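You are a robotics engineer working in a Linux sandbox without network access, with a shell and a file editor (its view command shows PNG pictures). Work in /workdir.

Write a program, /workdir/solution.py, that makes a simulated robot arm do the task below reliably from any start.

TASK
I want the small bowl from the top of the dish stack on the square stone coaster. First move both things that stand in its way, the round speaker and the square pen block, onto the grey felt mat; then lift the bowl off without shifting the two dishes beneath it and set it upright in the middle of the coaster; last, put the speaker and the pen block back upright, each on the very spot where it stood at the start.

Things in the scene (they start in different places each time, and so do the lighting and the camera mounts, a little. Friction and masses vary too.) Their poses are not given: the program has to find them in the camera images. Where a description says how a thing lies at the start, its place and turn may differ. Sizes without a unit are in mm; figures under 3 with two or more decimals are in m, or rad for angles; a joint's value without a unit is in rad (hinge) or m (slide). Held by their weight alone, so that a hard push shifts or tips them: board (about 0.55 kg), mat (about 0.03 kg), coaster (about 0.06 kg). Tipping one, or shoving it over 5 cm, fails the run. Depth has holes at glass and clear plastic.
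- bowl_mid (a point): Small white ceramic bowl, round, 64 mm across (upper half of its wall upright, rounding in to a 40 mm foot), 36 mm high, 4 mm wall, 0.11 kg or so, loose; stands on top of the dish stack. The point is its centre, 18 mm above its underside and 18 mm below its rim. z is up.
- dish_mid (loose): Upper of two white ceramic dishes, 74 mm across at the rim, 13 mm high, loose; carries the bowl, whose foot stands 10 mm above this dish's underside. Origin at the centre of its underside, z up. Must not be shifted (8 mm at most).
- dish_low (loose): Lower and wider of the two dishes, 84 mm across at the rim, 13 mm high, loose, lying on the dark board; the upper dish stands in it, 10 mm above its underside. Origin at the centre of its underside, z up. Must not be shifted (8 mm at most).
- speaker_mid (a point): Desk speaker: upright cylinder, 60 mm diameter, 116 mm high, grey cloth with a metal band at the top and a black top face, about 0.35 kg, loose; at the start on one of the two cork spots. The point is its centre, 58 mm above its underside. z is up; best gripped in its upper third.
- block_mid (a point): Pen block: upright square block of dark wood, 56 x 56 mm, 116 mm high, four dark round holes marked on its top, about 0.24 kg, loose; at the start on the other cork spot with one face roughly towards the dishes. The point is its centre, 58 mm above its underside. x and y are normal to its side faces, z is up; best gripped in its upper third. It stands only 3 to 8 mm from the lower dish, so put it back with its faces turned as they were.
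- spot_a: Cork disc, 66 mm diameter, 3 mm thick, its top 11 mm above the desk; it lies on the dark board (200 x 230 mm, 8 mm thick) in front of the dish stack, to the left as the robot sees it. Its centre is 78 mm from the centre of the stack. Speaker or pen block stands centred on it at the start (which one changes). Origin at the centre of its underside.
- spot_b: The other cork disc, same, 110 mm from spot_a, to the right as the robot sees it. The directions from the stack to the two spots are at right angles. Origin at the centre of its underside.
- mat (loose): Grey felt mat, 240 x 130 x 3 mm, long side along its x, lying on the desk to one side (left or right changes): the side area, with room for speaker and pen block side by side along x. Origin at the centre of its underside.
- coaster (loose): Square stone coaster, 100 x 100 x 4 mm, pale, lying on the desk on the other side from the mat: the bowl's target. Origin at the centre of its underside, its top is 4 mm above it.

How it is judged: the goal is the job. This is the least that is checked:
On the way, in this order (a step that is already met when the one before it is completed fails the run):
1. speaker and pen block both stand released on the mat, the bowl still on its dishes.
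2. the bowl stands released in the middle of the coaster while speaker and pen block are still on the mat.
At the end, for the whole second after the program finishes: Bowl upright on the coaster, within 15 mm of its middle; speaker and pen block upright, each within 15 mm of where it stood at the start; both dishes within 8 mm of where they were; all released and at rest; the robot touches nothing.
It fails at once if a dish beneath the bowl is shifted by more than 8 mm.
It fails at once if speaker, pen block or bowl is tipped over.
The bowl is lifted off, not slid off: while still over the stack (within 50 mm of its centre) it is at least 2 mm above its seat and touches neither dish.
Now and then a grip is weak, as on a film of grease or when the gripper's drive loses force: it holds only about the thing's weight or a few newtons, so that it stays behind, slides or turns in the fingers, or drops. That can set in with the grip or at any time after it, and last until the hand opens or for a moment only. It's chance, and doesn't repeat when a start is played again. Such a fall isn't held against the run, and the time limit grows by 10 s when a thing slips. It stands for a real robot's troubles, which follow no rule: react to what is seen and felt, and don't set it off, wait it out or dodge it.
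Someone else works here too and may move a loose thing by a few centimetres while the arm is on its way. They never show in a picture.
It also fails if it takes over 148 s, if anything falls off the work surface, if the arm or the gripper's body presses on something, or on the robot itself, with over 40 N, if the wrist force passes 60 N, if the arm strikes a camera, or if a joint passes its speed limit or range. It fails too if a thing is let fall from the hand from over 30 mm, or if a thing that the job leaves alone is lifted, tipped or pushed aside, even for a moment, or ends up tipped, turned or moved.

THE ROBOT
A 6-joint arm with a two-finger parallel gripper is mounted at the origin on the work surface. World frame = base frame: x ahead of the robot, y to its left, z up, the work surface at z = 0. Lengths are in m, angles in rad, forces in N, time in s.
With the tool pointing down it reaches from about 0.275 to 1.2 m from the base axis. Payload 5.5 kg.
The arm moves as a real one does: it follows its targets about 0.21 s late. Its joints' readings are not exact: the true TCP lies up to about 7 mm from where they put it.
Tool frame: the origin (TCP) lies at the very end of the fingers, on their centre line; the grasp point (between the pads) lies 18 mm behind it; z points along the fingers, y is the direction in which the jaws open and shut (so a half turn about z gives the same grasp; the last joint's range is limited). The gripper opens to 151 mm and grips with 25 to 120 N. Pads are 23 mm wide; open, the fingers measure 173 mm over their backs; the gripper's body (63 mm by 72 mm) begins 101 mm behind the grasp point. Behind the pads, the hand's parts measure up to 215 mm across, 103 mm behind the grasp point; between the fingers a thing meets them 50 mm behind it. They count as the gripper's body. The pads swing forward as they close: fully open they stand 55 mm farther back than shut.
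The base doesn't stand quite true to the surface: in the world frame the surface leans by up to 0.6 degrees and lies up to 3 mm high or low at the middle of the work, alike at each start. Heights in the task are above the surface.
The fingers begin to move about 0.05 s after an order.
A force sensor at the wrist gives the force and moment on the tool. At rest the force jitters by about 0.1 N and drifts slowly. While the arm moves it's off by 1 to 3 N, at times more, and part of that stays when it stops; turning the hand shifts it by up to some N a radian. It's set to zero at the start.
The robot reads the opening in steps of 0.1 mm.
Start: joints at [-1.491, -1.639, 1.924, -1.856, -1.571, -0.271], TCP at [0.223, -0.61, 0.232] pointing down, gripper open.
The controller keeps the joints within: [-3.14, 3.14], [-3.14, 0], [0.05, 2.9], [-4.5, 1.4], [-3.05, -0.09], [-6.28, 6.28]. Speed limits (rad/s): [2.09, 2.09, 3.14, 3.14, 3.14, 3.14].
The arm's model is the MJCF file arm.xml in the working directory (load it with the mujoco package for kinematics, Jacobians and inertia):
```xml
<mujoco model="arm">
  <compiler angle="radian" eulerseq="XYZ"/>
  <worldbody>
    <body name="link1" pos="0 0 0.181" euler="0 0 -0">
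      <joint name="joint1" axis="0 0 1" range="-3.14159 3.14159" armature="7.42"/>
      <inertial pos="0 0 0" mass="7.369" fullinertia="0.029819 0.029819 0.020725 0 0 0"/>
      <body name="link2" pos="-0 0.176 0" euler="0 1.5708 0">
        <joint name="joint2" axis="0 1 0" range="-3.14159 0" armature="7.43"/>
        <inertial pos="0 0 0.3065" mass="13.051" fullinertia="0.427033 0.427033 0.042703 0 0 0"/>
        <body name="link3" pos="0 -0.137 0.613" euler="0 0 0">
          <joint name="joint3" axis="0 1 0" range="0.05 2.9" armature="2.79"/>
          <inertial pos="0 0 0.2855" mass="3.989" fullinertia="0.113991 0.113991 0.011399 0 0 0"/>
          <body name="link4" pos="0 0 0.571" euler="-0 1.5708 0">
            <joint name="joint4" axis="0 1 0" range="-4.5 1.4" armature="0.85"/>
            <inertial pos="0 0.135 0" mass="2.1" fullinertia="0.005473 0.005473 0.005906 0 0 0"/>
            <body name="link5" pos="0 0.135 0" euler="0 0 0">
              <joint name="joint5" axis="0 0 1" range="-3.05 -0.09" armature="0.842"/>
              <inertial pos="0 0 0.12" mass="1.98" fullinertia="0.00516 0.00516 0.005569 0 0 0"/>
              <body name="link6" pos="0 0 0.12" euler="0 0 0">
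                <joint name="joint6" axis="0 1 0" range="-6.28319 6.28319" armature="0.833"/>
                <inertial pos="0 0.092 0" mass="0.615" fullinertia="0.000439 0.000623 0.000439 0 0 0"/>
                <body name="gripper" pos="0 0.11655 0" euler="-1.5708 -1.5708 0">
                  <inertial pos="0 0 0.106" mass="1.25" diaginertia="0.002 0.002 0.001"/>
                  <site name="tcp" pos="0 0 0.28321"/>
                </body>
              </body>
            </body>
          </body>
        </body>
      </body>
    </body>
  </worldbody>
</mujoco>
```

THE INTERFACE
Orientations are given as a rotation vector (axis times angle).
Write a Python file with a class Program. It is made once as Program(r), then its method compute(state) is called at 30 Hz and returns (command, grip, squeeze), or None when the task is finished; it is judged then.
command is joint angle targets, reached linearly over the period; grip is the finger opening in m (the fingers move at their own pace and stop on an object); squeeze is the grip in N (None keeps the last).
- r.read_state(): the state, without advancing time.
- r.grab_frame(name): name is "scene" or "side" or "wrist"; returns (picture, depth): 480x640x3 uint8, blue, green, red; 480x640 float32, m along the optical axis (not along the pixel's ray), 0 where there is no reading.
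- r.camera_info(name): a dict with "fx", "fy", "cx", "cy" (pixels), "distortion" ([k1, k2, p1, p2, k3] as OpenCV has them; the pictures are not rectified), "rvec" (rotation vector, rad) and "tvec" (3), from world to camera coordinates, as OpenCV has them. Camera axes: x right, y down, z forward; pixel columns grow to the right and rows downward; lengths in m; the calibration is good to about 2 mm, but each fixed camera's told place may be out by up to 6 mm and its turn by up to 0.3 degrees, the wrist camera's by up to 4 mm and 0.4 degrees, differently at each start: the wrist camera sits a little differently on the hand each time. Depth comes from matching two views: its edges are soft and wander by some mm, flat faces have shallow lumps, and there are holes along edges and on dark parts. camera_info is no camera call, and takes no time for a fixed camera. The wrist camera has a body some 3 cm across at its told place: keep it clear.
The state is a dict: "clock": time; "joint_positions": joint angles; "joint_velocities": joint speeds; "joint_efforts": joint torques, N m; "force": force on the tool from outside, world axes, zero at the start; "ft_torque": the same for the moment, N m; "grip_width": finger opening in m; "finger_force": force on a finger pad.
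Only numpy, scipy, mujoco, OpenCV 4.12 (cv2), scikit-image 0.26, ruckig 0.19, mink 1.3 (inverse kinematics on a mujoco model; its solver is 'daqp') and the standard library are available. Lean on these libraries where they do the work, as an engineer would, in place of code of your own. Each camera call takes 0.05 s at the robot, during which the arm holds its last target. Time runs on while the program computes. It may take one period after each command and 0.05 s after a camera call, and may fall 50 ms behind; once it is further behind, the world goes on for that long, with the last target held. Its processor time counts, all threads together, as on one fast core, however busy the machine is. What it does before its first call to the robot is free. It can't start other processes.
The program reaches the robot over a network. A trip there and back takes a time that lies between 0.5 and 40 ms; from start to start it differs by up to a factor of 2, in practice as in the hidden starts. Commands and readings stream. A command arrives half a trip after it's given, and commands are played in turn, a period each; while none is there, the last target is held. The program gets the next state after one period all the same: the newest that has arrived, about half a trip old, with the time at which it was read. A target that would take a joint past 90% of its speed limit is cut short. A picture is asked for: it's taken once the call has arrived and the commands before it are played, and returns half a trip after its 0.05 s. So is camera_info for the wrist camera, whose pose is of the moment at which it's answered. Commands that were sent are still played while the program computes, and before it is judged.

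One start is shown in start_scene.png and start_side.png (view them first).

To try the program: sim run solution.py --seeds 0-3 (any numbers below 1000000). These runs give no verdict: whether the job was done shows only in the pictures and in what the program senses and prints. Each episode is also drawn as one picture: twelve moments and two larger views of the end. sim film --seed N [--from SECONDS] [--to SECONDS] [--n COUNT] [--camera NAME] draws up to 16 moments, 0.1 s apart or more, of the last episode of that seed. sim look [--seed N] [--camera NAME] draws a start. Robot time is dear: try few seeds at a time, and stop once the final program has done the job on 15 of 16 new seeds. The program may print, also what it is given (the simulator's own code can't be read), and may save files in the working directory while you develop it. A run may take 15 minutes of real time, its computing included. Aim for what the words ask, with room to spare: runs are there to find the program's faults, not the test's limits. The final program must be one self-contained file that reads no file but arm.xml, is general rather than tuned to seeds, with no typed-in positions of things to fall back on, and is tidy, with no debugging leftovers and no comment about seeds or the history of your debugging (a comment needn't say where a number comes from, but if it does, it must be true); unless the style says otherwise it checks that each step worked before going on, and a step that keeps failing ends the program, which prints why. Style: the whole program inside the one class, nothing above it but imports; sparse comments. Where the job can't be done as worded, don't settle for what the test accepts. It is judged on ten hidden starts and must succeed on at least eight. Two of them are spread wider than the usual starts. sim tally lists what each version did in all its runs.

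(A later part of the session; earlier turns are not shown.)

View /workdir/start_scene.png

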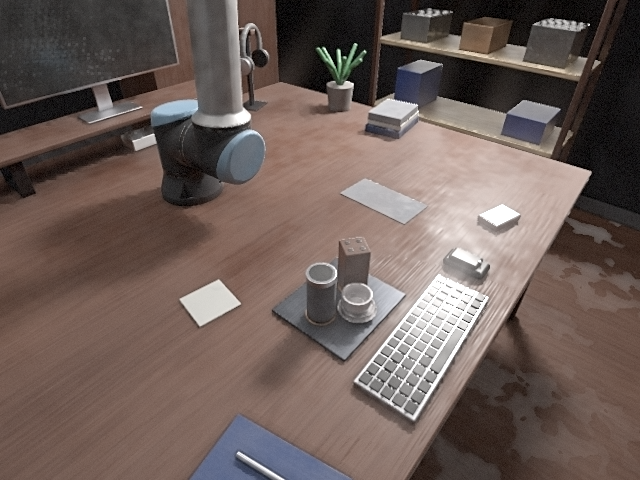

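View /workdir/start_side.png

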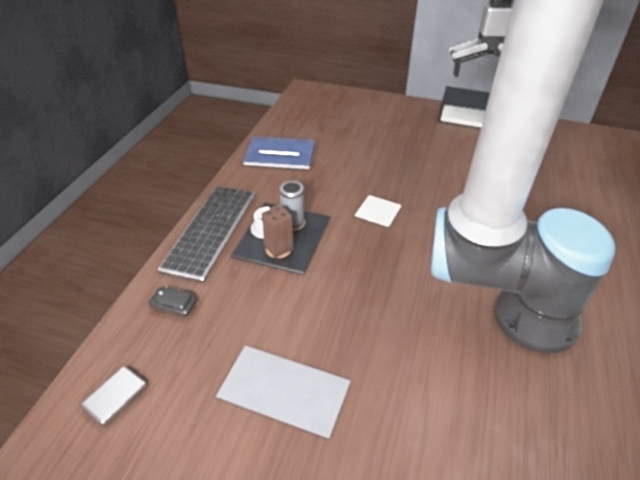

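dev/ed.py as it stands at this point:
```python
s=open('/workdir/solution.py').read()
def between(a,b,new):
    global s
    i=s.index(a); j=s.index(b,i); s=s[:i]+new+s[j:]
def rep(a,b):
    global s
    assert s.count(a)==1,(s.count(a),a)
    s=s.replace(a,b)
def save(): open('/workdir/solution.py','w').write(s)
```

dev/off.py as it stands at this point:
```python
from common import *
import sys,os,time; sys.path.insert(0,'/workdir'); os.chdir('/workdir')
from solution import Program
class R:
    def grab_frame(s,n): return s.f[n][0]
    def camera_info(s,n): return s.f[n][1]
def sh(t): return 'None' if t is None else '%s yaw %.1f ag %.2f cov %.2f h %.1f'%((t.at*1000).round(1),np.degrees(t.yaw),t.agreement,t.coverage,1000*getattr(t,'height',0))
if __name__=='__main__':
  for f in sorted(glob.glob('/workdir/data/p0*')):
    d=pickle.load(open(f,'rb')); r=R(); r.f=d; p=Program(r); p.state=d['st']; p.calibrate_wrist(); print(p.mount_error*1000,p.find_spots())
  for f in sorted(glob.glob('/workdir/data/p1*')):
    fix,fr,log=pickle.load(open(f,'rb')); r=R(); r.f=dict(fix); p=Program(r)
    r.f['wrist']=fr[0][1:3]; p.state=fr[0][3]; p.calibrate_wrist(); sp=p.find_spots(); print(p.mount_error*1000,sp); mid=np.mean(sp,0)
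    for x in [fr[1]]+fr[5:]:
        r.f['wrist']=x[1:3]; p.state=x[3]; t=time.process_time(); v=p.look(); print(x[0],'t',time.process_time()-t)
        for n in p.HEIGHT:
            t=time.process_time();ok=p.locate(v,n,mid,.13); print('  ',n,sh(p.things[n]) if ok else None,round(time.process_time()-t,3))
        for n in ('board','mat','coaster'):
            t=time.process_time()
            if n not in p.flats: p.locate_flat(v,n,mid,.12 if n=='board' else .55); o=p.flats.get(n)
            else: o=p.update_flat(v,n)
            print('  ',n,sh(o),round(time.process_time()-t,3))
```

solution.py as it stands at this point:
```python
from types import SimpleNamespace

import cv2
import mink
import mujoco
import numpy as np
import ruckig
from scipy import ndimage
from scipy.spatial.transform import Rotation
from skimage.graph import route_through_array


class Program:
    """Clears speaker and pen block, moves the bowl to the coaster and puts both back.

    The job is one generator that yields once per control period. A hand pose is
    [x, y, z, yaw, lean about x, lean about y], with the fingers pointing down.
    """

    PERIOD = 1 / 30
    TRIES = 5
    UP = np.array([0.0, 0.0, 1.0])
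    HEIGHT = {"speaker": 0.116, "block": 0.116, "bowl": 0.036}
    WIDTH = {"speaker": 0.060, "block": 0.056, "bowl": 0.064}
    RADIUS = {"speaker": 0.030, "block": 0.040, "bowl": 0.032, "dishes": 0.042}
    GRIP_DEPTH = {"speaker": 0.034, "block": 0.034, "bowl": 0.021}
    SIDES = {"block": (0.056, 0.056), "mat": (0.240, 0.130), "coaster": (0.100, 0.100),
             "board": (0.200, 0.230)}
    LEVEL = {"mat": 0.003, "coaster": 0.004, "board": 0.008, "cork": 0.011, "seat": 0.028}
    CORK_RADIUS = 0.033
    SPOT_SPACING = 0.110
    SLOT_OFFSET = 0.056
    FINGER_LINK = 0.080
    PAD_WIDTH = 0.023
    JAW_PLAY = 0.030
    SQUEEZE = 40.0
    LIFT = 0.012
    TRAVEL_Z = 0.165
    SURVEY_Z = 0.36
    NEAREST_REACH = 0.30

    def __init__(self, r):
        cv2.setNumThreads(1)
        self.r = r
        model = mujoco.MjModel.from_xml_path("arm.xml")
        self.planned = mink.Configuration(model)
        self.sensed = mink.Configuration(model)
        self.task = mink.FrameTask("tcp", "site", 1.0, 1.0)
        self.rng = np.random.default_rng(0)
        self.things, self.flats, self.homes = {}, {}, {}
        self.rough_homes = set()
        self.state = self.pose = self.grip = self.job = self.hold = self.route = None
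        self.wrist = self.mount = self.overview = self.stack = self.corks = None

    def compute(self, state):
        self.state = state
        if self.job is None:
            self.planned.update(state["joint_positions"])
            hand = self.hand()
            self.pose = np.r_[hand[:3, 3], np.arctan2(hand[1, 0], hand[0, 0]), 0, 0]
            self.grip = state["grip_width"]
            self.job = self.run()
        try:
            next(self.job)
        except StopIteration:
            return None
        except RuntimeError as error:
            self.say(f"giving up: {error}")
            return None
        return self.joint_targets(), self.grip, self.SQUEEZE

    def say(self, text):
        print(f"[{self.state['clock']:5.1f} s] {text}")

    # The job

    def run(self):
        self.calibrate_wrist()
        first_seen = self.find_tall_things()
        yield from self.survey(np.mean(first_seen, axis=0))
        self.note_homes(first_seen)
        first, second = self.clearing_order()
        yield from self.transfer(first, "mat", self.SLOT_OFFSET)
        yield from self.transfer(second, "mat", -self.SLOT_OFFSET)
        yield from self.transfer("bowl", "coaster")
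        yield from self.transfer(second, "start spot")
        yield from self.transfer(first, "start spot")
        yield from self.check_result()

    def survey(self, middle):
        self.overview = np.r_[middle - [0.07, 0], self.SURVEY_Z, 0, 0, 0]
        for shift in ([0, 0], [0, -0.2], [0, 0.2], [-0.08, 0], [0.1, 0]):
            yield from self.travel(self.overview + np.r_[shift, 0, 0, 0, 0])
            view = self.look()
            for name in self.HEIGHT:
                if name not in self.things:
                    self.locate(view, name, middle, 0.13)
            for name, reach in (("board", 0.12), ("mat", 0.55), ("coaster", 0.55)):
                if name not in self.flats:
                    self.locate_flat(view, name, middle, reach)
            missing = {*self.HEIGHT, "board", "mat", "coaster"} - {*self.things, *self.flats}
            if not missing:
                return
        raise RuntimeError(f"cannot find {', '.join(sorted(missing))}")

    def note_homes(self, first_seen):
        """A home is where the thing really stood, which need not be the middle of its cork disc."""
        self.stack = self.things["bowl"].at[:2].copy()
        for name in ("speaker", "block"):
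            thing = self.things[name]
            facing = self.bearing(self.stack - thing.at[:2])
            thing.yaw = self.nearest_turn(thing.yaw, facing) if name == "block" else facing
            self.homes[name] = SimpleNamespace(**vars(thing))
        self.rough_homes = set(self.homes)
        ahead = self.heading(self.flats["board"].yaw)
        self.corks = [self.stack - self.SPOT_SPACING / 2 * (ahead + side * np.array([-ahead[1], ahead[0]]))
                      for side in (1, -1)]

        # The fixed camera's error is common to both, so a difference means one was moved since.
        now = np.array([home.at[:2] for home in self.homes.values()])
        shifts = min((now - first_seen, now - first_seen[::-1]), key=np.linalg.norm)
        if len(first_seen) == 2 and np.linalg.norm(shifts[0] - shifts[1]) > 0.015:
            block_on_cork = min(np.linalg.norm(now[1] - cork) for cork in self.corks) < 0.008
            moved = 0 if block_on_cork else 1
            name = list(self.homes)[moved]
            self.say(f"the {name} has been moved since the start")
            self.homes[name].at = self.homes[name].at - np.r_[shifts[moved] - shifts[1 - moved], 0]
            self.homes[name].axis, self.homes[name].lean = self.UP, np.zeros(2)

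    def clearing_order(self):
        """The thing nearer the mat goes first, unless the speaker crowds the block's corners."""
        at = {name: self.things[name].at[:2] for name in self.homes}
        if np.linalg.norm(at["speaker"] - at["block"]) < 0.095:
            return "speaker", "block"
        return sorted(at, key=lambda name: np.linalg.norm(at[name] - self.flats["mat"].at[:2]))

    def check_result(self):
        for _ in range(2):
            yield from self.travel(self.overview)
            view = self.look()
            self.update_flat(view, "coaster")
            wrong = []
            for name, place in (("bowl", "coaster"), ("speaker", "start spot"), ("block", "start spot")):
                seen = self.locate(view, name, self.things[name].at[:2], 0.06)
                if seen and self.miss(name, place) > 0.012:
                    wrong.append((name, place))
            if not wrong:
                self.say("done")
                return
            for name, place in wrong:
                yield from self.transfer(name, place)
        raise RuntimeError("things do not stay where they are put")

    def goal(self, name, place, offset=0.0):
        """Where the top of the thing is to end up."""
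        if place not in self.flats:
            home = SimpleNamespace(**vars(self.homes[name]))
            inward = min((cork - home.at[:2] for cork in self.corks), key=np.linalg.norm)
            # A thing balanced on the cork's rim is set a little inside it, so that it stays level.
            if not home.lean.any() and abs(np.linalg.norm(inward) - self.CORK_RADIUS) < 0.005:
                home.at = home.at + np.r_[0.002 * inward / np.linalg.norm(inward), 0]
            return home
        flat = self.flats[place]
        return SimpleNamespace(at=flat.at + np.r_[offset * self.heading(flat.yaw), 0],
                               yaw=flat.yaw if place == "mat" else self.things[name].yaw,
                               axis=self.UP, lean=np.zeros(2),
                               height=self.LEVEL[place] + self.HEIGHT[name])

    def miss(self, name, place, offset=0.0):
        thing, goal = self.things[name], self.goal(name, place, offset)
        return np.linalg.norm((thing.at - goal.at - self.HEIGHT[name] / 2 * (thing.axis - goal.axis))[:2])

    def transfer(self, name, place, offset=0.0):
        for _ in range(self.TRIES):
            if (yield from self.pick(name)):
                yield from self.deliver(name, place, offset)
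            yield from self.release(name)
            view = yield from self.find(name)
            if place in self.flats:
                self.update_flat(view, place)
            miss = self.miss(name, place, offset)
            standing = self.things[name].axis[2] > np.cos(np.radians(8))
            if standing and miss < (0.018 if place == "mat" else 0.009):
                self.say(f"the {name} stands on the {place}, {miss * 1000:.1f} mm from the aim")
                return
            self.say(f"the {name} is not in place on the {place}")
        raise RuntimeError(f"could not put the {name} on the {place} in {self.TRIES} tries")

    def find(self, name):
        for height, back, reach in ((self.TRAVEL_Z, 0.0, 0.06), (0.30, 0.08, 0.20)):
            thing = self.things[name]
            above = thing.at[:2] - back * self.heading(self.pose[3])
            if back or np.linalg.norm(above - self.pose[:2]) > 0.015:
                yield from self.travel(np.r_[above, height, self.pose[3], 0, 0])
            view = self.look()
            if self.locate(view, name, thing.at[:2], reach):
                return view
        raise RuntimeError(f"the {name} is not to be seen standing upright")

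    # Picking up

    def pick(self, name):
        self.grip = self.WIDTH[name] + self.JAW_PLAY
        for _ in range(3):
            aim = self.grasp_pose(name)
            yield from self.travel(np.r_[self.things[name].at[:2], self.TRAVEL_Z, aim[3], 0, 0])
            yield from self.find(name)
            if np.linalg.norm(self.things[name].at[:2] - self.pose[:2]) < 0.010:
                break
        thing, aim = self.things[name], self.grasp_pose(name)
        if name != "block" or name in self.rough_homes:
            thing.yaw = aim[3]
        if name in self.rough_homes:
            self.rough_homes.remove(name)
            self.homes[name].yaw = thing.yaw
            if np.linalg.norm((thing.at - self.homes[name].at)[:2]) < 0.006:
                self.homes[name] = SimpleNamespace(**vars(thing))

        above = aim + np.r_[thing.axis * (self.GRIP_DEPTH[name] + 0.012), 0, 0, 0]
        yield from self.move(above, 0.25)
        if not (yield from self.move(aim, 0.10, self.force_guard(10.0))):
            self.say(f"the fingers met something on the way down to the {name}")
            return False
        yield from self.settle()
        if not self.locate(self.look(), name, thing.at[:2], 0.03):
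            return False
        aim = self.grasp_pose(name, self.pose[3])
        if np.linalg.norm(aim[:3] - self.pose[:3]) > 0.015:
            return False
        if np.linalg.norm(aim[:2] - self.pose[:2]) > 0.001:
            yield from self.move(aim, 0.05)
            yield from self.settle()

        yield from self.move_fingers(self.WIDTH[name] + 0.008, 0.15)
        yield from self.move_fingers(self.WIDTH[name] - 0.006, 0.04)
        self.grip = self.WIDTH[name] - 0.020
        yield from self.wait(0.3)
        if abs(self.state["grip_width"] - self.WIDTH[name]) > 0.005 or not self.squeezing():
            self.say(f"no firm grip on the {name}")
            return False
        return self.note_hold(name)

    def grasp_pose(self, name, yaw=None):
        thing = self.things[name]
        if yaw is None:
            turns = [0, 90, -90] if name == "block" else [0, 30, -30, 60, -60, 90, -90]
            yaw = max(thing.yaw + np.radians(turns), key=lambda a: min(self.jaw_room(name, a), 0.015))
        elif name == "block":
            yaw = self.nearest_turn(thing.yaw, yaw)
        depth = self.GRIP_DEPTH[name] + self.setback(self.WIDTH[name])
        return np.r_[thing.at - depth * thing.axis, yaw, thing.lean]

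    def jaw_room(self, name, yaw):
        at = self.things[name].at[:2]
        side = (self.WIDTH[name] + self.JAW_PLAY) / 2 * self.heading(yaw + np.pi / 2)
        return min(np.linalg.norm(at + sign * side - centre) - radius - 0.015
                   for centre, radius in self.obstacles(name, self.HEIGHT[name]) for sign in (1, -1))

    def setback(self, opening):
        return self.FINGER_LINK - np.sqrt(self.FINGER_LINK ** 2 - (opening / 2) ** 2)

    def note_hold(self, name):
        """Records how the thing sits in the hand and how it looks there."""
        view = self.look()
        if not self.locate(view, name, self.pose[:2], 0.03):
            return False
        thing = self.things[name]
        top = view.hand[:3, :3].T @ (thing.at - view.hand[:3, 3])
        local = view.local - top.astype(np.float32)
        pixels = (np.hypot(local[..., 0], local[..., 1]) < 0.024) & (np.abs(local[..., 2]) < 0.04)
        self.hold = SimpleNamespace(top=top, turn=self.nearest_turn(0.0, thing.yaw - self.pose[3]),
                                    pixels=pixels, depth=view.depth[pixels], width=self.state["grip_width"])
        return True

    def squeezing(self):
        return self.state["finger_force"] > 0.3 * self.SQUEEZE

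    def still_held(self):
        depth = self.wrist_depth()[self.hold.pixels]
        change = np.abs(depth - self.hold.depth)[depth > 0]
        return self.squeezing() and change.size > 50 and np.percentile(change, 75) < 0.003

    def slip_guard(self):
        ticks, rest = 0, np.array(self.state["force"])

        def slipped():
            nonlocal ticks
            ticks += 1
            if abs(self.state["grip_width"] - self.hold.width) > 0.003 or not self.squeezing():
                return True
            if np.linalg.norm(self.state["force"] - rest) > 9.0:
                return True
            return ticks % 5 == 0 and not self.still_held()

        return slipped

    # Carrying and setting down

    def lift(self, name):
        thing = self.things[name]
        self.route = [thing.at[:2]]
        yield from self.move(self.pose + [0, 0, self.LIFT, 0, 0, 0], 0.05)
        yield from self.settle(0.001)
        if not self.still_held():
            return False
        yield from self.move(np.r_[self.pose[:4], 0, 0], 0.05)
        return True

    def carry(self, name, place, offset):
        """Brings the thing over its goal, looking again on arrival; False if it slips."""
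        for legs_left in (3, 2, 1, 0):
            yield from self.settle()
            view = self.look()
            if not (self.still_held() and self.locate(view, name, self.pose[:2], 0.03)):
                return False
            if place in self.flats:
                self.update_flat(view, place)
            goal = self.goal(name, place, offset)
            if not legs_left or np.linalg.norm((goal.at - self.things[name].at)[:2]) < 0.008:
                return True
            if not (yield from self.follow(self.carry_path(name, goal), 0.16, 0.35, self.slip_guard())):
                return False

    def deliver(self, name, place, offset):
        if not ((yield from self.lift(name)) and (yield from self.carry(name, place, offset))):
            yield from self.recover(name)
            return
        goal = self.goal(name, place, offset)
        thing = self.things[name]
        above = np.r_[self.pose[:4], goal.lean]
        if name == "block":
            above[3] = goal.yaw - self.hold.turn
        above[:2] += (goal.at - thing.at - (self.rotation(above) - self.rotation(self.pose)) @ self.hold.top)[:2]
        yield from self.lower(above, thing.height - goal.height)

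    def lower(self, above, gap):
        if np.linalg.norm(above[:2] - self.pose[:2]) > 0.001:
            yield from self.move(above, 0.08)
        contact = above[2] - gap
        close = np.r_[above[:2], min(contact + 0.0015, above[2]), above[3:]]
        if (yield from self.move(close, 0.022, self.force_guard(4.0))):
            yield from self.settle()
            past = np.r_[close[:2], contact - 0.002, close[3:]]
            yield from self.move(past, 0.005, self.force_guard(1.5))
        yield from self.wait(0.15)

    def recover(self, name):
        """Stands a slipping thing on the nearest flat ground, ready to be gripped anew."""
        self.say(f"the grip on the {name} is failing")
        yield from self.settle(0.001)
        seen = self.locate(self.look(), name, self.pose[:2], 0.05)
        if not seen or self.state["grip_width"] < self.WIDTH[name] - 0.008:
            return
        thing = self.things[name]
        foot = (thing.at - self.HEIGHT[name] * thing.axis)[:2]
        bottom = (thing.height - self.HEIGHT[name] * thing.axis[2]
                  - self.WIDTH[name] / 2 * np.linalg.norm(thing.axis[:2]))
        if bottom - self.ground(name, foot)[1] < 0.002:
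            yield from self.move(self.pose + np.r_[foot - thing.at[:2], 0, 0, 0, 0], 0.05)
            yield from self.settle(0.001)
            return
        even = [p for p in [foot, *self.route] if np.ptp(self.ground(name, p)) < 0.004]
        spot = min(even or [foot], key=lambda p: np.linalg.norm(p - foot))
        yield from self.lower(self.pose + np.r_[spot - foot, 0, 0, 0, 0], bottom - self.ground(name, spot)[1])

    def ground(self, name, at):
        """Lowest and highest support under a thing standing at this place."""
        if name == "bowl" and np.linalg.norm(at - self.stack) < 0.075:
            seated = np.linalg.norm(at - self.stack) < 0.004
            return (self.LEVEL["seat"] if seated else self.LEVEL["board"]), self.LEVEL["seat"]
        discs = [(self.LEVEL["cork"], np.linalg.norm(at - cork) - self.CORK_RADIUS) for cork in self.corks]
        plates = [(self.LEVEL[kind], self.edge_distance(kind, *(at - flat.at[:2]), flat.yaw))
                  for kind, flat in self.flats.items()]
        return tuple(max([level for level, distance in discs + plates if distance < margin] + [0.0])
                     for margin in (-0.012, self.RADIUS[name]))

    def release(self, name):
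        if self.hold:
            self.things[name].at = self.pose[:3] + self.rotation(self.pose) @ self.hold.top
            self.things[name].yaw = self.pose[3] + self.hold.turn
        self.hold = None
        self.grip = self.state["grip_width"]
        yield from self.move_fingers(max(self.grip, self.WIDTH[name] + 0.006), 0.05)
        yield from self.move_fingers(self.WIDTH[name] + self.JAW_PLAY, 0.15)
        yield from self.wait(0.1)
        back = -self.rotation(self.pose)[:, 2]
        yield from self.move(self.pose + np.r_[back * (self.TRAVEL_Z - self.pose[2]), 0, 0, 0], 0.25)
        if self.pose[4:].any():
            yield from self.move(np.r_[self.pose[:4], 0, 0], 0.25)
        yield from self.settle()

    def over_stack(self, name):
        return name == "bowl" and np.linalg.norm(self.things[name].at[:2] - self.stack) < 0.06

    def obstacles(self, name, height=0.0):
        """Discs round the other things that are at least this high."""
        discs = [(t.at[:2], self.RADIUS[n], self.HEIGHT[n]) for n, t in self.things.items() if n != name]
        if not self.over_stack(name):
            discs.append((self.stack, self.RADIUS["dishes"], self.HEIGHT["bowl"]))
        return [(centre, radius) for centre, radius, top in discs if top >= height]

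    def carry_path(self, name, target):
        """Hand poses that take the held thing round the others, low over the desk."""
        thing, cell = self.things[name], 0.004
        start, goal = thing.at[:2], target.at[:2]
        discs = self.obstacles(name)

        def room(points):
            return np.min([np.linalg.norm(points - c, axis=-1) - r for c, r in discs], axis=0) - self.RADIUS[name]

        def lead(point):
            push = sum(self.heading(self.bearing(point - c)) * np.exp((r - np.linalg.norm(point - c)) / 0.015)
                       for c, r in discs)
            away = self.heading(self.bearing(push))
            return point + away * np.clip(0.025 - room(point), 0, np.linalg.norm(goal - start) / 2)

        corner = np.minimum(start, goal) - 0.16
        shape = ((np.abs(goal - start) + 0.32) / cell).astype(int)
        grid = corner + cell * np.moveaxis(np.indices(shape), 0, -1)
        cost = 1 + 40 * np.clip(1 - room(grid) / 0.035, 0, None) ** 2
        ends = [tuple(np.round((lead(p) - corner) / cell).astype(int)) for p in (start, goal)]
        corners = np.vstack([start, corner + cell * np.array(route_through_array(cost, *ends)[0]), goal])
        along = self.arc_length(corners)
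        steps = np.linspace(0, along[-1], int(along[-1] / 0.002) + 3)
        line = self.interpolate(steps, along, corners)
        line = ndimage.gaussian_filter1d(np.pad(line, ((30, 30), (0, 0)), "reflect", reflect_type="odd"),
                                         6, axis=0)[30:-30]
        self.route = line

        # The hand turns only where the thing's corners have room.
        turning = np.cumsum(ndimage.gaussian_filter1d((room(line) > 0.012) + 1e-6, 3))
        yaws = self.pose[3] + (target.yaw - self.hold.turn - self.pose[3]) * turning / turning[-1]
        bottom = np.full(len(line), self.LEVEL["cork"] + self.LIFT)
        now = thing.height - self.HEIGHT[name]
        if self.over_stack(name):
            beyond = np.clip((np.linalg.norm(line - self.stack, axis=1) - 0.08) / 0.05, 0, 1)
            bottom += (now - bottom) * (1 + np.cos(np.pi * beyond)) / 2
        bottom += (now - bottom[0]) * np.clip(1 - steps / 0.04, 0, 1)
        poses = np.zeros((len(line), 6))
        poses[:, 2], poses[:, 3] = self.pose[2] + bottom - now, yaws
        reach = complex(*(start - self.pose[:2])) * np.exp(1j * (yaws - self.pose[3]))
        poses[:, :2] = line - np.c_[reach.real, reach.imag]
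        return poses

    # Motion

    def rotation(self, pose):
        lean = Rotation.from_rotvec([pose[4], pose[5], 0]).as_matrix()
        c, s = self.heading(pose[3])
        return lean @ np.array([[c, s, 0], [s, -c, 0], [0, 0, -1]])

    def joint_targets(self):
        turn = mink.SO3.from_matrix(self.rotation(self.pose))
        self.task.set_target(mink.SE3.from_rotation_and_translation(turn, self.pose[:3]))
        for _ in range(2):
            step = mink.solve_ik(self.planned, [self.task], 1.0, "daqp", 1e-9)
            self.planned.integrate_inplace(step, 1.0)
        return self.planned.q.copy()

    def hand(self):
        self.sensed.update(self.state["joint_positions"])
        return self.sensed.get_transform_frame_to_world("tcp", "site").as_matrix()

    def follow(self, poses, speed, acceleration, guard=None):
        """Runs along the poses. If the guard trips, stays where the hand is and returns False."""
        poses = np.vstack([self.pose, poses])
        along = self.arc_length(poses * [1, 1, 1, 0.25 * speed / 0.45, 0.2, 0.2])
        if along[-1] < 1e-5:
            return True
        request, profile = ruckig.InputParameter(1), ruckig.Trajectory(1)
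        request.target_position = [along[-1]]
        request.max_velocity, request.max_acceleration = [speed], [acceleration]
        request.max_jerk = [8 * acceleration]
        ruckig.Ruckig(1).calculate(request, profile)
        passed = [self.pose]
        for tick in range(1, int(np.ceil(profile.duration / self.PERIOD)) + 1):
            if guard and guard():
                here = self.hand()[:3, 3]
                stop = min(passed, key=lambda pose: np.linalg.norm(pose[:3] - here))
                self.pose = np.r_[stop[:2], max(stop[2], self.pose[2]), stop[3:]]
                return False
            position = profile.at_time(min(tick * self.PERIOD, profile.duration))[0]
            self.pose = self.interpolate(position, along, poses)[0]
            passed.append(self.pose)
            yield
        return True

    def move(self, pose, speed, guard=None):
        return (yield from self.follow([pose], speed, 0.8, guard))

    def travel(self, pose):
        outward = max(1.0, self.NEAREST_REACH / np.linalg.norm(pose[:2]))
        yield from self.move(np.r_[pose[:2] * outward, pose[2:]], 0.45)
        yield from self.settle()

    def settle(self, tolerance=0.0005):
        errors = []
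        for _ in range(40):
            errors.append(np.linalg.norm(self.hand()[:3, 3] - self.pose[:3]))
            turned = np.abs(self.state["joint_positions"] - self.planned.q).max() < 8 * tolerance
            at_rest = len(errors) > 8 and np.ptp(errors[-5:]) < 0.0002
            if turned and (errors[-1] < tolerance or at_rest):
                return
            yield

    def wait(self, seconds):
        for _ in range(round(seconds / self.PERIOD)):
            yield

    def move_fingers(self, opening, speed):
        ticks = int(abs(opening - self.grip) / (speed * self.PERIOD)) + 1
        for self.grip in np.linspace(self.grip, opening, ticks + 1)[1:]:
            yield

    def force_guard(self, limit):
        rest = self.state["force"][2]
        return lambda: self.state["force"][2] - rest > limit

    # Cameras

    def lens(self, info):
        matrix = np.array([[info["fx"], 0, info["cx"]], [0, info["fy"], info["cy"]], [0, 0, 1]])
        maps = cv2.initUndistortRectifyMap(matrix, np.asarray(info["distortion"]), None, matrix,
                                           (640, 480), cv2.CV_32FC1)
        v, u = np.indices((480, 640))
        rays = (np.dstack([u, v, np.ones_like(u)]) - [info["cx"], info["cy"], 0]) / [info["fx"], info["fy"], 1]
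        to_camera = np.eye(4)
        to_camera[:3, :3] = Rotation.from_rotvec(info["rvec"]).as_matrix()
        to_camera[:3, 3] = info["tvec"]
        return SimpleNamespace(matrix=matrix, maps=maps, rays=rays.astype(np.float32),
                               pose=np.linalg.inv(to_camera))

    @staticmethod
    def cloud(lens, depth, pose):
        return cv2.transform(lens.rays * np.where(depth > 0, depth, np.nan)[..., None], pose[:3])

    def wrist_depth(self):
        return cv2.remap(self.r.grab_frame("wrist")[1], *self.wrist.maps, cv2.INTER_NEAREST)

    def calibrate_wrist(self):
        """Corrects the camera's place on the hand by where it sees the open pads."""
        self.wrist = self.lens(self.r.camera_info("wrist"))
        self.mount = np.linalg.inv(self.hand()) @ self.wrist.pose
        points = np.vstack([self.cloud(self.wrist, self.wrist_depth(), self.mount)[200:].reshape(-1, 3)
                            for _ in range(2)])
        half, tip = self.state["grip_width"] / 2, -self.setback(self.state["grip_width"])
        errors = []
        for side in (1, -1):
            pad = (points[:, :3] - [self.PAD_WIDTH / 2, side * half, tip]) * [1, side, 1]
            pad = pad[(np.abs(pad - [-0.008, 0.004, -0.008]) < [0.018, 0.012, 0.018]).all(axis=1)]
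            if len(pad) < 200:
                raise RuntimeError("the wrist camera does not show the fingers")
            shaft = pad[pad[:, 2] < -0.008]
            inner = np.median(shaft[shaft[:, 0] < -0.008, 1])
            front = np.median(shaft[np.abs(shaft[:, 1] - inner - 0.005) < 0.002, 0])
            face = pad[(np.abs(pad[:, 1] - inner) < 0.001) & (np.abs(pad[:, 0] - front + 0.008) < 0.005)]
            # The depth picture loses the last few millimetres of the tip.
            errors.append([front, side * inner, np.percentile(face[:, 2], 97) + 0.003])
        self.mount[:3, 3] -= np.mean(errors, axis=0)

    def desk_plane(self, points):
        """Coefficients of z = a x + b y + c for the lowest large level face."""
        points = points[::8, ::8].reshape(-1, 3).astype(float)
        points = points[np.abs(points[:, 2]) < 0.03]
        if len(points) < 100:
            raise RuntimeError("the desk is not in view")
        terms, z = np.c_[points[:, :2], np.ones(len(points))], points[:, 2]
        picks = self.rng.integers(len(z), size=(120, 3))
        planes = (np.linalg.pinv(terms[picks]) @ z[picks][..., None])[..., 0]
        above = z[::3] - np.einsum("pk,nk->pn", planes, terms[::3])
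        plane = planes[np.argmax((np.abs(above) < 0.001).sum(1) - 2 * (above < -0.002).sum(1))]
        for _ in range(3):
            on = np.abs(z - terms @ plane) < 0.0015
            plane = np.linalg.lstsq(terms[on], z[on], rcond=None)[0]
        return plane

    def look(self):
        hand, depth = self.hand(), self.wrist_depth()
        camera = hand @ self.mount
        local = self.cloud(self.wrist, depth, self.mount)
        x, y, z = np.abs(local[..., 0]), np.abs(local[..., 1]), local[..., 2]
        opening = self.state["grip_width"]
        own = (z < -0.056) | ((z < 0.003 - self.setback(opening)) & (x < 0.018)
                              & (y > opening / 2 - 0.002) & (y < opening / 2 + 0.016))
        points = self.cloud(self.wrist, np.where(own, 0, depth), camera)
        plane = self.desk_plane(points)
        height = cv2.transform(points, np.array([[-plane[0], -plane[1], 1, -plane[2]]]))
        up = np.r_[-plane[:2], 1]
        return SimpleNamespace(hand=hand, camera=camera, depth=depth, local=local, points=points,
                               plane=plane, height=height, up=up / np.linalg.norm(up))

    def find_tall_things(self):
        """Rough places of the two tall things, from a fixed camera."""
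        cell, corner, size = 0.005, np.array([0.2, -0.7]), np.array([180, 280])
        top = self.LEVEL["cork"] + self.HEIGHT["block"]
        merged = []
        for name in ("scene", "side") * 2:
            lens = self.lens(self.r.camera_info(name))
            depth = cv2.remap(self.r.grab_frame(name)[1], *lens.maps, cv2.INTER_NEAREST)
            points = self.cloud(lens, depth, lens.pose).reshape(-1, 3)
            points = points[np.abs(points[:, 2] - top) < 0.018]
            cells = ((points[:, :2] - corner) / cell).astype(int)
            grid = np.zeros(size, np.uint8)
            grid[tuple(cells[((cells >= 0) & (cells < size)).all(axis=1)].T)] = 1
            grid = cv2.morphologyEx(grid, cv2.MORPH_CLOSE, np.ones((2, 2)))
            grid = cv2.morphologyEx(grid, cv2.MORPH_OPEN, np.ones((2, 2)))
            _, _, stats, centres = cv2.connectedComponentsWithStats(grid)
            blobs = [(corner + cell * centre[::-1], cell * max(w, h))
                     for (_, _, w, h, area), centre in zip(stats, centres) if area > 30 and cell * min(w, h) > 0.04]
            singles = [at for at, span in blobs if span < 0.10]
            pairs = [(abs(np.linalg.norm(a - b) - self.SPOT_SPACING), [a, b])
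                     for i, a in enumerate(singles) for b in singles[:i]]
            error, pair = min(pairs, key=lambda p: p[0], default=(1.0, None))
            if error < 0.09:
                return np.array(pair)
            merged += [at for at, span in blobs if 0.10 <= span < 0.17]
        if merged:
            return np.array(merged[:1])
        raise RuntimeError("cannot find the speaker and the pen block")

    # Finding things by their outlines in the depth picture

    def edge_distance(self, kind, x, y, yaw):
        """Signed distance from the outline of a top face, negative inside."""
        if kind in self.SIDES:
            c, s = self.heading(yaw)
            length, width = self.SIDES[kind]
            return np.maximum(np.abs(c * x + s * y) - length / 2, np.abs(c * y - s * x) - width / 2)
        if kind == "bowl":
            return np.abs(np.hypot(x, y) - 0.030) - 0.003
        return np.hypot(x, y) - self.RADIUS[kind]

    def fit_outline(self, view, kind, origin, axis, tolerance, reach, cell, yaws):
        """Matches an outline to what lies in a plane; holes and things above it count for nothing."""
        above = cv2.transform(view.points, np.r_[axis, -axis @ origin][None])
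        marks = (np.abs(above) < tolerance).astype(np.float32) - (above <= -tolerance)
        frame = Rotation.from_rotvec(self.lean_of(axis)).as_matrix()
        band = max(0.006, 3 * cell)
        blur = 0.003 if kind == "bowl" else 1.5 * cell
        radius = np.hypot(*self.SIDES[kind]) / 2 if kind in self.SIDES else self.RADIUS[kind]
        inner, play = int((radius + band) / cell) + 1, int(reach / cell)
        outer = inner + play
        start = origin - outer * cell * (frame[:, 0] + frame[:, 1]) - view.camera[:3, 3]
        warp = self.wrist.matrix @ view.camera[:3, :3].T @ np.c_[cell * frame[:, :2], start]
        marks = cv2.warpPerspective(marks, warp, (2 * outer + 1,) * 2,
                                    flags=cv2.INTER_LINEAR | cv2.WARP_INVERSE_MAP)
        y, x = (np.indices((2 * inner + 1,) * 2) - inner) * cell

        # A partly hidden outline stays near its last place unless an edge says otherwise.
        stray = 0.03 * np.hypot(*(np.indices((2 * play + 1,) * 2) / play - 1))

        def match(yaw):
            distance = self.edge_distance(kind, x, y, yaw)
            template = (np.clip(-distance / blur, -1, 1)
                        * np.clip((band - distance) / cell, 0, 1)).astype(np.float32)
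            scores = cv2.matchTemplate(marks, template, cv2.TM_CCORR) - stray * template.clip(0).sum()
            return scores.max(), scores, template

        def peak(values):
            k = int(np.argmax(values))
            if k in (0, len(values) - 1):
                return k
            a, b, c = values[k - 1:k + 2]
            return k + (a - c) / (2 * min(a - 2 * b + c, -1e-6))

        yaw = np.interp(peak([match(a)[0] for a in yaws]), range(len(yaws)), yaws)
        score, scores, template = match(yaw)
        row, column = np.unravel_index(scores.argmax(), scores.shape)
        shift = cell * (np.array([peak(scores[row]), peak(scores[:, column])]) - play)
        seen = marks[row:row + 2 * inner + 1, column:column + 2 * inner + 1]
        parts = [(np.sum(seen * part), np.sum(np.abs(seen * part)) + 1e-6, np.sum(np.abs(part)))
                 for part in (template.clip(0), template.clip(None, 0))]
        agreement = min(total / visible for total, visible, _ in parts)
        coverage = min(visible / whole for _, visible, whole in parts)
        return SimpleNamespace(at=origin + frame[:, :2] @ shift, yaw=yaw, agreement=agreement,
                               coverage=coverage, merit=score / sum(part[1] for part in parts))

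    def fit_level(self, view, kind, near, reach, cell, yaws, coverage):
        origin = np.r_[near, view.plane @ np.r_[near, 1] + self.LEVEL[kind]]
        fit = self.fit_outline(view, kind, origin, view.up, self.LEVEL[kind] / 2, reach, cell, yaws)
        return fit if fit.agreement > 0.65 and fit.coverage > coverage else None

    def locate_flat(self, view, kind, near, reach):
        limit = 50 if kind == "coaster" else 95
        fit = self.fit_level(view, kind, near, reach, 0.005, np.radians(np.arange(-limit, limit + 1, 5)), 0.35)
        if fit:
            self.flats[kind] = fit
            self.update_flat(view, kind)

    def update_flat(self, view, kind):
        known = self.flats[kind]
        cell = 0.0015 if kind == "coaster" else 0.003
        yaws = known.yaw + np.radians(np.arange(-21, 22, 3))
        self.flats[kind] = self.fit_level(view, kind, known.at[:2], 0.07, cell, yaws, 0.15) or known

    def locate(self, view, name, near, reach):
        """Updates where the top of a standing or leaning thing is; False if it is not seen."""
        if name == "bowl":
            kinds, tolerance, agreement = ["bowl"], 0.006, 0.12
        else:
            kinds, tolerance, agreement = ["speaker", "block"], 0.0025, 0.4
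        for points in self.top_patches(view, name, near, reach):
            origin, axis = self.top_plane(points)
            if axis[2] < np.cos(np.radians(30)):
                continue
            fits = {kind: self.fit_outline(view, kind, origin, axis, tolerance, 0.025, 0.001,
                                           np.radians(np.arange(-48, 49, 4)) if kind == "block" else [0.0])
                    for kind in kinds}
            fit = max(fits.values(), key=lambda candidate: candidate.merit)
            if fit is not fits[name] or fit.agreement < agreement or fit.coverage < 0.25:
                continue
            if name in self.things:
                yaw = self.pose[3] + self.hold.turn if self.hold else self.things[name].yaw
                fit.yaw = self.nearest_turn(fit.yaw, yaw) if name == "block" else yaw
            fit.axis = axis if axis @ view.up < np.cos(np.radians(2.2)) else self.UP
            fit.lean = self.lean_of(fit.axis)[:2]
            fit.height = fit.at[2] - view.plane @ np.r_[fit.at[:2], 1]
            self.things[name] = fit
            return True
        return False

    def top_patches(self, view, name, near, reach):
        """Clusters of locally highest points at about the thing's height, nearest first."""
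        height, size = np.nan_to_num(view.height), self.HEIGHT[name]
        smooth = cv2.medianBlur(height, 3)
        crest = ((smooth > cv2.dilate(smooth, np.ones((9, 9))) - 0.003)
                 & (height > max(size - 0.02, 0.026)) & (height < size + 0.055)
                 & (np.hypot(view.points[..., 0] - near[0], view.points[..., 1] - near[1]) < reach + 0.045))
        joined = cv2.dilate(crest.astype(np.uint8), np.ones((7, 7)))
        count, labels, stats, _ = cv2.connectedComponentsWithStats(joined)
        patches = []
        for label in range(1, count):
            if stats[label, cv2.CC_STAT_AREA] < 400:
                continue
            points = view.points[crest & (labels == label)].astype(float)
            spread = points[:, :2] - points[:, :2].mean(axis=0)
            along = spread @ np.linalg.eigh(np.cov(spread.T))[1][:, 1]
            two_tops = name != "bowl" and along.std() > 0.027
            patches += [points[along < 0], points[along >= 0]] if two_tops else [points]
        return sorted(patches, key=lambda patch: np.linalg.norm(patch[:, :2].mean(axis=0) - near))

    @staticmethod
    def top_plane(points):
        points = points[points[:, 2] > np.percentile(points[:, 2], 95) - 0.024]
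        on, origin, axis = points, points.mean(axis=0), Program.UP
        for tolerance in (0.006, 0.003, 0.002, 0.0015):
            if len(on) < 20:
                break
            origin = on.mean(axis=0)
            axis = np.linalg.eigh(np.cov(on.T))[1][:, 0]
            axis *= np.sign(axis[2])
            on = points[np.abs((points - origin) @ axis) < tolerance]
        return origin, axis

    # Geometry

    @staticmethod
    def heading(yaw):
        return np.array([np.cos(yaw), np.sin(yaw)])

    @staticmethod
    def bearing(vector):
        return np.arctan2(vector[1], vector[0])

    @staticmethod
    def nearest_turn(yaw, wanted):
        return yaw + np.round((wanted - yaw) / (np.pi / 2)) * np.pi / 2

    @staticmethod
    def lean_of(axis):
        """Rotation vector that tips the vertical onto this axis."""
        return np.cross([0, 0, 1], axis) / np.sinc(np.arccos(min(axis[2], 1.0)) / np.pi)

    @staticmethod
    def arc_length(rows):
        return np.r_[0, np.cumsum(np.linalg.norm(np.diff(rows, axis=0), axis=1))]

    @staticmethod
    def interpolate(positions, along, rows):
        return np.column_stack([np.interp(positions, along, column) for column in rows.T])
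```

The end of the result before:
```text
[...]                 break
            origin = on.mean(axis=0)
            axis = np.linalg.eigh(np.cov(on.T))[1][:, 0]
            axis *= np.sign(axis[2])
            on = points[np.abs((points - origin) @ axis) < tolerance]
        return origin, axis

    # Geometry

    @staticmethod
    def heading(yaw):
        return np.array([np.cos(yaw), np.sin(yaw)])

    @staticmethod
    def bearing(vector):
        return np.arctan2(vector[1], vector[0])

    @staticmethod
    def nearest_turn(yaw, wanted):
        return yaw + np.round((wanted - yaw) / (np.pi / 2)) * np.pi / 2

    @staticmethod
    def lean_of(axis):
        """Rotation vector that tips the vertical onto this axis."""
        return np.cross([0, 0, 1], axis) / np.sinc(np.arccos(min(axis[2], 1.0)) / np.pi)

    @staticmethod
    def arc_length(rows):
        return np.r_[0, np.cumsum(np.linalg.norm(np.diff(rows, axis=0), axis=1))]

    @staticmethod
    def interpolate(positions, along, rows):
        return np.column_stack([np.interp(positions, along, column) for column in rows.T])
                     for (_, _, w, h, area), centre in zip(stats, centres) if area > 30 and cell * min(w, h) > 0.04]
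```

```bash
cd /workdir/dev; python - <<'E'
from ed import *
between("            if len(pad) < 200:","    def desk_plane",'''            shaft = pad[pad[:, 2] < -0.008]
            inner_face = shaft[shaft[:, 0] < -0.008]
            if len(inner_face) < 30:
                continue
            inner = np.median(inner_face[:, 1])
            front_face = shaft[np.abs(shaft[:, 1] - inner - 0.005) < 0.002]
            if len(front_face) < 30:
                continue
            front = np.median(front_face[:, 0])
            strip = pad[(np.abs(pad[:, 1] - inner) < 0.001) & (np.abs(pad[:, 0] - front + 0.008) < 0.005)]
            if len(strip) >= 10:
                # The depth picture loses the last few millimetres of the tip.
                errors.append([front, side * inner, np.percentile(strip[:, 2], 97) + 0.003])
        if not errors:
            raise RuntimeError("the wrist camera does not show the fingers")
        self.mount[:3, 3] -= np.mean(errors, axis=0)

''')
rep('''            blobs = [(corner + cell * centre[::-1], cell * max(w, h))
                     for (_, _, w, h, area), centre in zip(stats, centres) if area > 30 and cell * min(w, h) > 0.04]''','''            blobs = [(corner + cell * centre[::-1], cell * max(w, h))
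                     for (_, _, w, h, area), centre in zip(stats, centres)
                     if area > 30 and cell * min(w, h) > 0.04]''')
rep('''        for self.grip in np.linspace(self.grip, opening, ticks + 1)[1:]:
''','''        for step in np.linspace(self.grip, opening, ticks + 1)[1:]:
            self.grip = step
''')
rep("        self.wrist = self.lens(self.r.camera_info(\"wrist\"))\n","        self.wrist = self.lens(self.r.camera_info(\"wrist\"))\n")
save()
E
python - <<'E'
from off import *
import solution
src=open('/workdir/solution.py').read().replace("        if not errors:","        print(len(inner_face),len(front_face),len(strip),(np.array(errors)*1e3).round(1).tolist())\n        if not errors:")
ns={}; exec(src,ns)
for f in sorted(glob.glob('/workdir/data/f_*'))[:20]:
    fr=pickle.load(open(f,'rb')); infos,log=pickle.load(open(f.replace('f_','r_'),'rb'))
    r=R(); r.f={'wrist':((None,fr[0][2].astype('f4')/1e4),infos['wrist'])}; p=ns['Program'](r); p.state=fr[0][0]; p.calibrate_wrist()
E
cd ..; sim run solution.py --seeds 100-107
```

```text
422 344 996 [[4.1, 1.0, 1.0], [4.9, 1.4, 2.7]]
572 340 998 [[2.4, 0.1, 1.4], [2.1, 0.5, 4.0]]
770 364 838 [[1.9, 0.5, -2.1], [2.2, 0.3, -2.1]]
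900 336 940 [[-1.4, 0.8, -0.6], [-1.2, 0.8, 0.8]]
864 342 804 [[2.3, 1.3, -3.1], [1.9, 1.4, -2.8]]
816 328 888 [[0.7, -0.8, -0.9], [1.1, -1.0, -0.5]]
902 354 780 [[-0.5, 1.1, -1.7], [0.0, 0.6, -2.4]]
904 334 936 [[-1.8, 1.7, -0.1], [-1.6, 1.4, 2.7]]
826 330 894 [[2.0, -0.8, -0.4], [1.3, -1.2, 0.1]]
854 322 986 [[-0.5, -2.2, 2.2], [-0.6, -2.5, 1.1]]
714 364 822 [[2.4, 2.0, -3.6], [2.8, 2.8, -2.2]]
746 326 898 [[2.2, 2.0, -1.5], [2.2, 1.8, -0.5]]
678 360 970 [[1.9, 2.8, 1.3], [1.7, 2.7, 1.9]]
860 346 812 [[0.2, 1.3, -1.0], [0.6, 0.9, -0.5]]
770 374 840 [[2.5, -3.8, -3.0], [2.7, -3.3, -2.7]]
740 302 780 [[2.3, 0.3, -2.8], [2.1, 0.4, -2.0]]
seed 100: ran (76.24 s, 0.15 s of it while the program computed)
  peaks (forces smoothed over 0.04 s; joint_speed as a share of its limit): {'wrist_N': 8.15, 'joint_speed': 0.51}
  printed:
    [ 15.9 s] the block stands on the mat, 0.6 mm from the aim
    [ 30.9 s] the speaker stands on the mat, 1.9 mm from the aim
    [ 45.1 s] the bowl stands on the coaster, 1.2 mm from the aim
    [ 60.2 s] the speaker stands on the start spot, 0.4 mm from the aim
    [ 73.1 s] the block stands on the start spot, 1.0 mm from the aim
    [ 74.9 s] done
seed 101: ran (75.07 s, 0.17 s of it while the program computed)
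  peaks (forces smoothed over 0.04 s; joint_speed as a share of its limit): {'wrist_N': 9.29, 'joint_speed': 0.57}
  printed:
    [ 15.8 s] the speaker stands on the mat, 1.5 mm from the aim
    [ 30.1 s] the block stands on the mat, 0.4 mm from the aim
    [ 44.8 s] the bowl stands on the coaster, 0.4 mm from the aim
    [ 59.2 s] the block stands on the start spot, 1.2 mm from the aim
    [ 72.1 s] the speaker stands on the start spot, 1.2 mm from the aim
    [ 73.7 s] done
seed 102: ran (73.53 s, 0.14 s of it while the program computed)
  peaks (forces smoothed over 0.04 s; joint_speed as a share of its limit): {'wrist_N': 11.56, 'joint_speed': 0.6}; upsets: ['mat was moved 26 mm at 5.3 s']
  printed:
    [ 15.2 s] the speaker stands on the mat, 1.1 mm from the aim
    [ 29.4 s] the block stands on the mat, 0.7 mm from the aim
    [ 44.5 s] the bowl stands on the coaster, 1.2 mm from the aim
    [ 58.6 s] the block stands on the start spot, 1.4 mm from the aim
    [ 70.4 s] the speaker stands on the start spot, 0.4 mm from the aim
    [ 72.2 s] done
seed 103: ran (74.48 s, 0.16 s of it while the program computed)
  peaks (forces smoothed over 0.04 s; joint_speed as a share of its limit): {'wrist_N': 8.89, 'joint_speed': 0.59}; upsets: ['mat was moved 18 mm at 9.5 s']
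  printed:
    [ 17.2 s] the speaker stands on the mat, 0.6 mm from the aim
    [ 31.2 s] the block stands on the mat, 1.1 mm from the aim
    [ 44.5 s] the bowl stands on the coaster, 0.5 mm from the aim
    [ 58.6 s] the block stands on the start spot, 0.8 mm from the aim
    [ 71.2 s] the speaker stands on the start spot, 0.4 mm from the aim
    [ 73.1 s] done
seed 104: ran (72.76 s, 0.12 s of it while the program computed)
  peaks (forces smoothed over 0.04 s; joint_speed as a share of its limit): {'wrist_N': 9.08, 'joint_speed': 0.52}
  printed:
    [ 15.3 s] the speaker stands on the mat, 1.5 mm from the aim
    [ 28.9 s] the block stands on the mat, 2.3 mm from the aim
    [ 43.6 s] the bowl stands on the coaster, 1.0 mm from the aim
    [ 57.3 s] the block stands on the start spot, 0.8 mm from the aim
    [ 69.8 s] the speaker stands on the start spot, 1.5 mm from the aim
    [ 71.4 s] done
seed 105: ran (77.38 s, 0.15 s of it while the program computed)
  peaks (forces smoothed over 0.04 s; joint_speed as a share of its limit): {'wrist_N': 9.66, 'joint_speed': 0.55}; upsets: ['mat was moved 29 mm at 10.2 s']
  printed:
    [ 17.5 s] the speaker stands on the mat, 0.6 mm from the aim
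    [ 32.1 s] the block stands on the mat, 1.7 mm from the aim
    [ 45.9 s] the bowl stands on the coaster, 0.8 mm from the aim
    [ 61.0 s] the block stands on the start spot, 0.6 mm from the aim
    [ 74.2 s] the speaker stands on the start spot, 0.9 mm from the aim
    [ 76.0 s] done
seed 106: ran (82.26 s, 0.12 s of it while the program computed)
  peaks (forces smoothed over 0.04 s; joint_speed as a share of its limit): {'wrist_N': 9.64, 'joint_speed': 0.63}
  printed:
    [ 17.6 s] the speaker stands on the mat, 1.5 mm from the aim
    [ 33.8 s] the block stands on the mat, 1.2 mm from the aim
    [ 48.1 s] the bowl stands on the coaster, 0.5 mm from the aim
    [ 64.1 s] the block stands on the start spot, 1.0 mm from the aim
    [ 79.2 s] the speaker stands on the start spot, 1.3 mm from the aim
    [ 80.9 s] done
seed 107: ran (75.33 s, 0.16 s of it while the program computed)
  peaks (forces smoothed over 0.04 s; joint_speed as a share of its limit): {'wrist_N': 9.71, 'joint_speed': 0.53}
  printed:
    [ 16.0 s] the block stands on the mat, 0.9 mm from the aim
    [ 30.3 s] the speaker stands on the mat, 2.9 mm from the aim
    [ 44.1 s] the bowl stands on the coaster, 0.9 mm from the aim
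    [ 59.1 s] the speaker stands on the start spot, 1.2 mm from the aim
    [ 72.2 s] the block stands on the start spot, 1.2 mm from the aim
    [ 74.0 s] done
seed 100 drawn, picture: /workdir/pics/film_30_100.png
seed 101 drawn, picture: /workdir/pics/film_30_101.png
seed 102 drawn, picture: /workdir/pics/film_30_102.png
seed 103 drawn, picture: /workdir/pics/film_30_103.png
seed 104 drawn, picture: /workdir/pics/film_30_104.png
seed 105 drawn, picture: /workdir/pics/film_30_105.png
seed 106 drawn, picture: /workdir/pics/film_30_106.png
seed 107 drawn, picture: /workdir/pics/film_30_107.png
8 run
```

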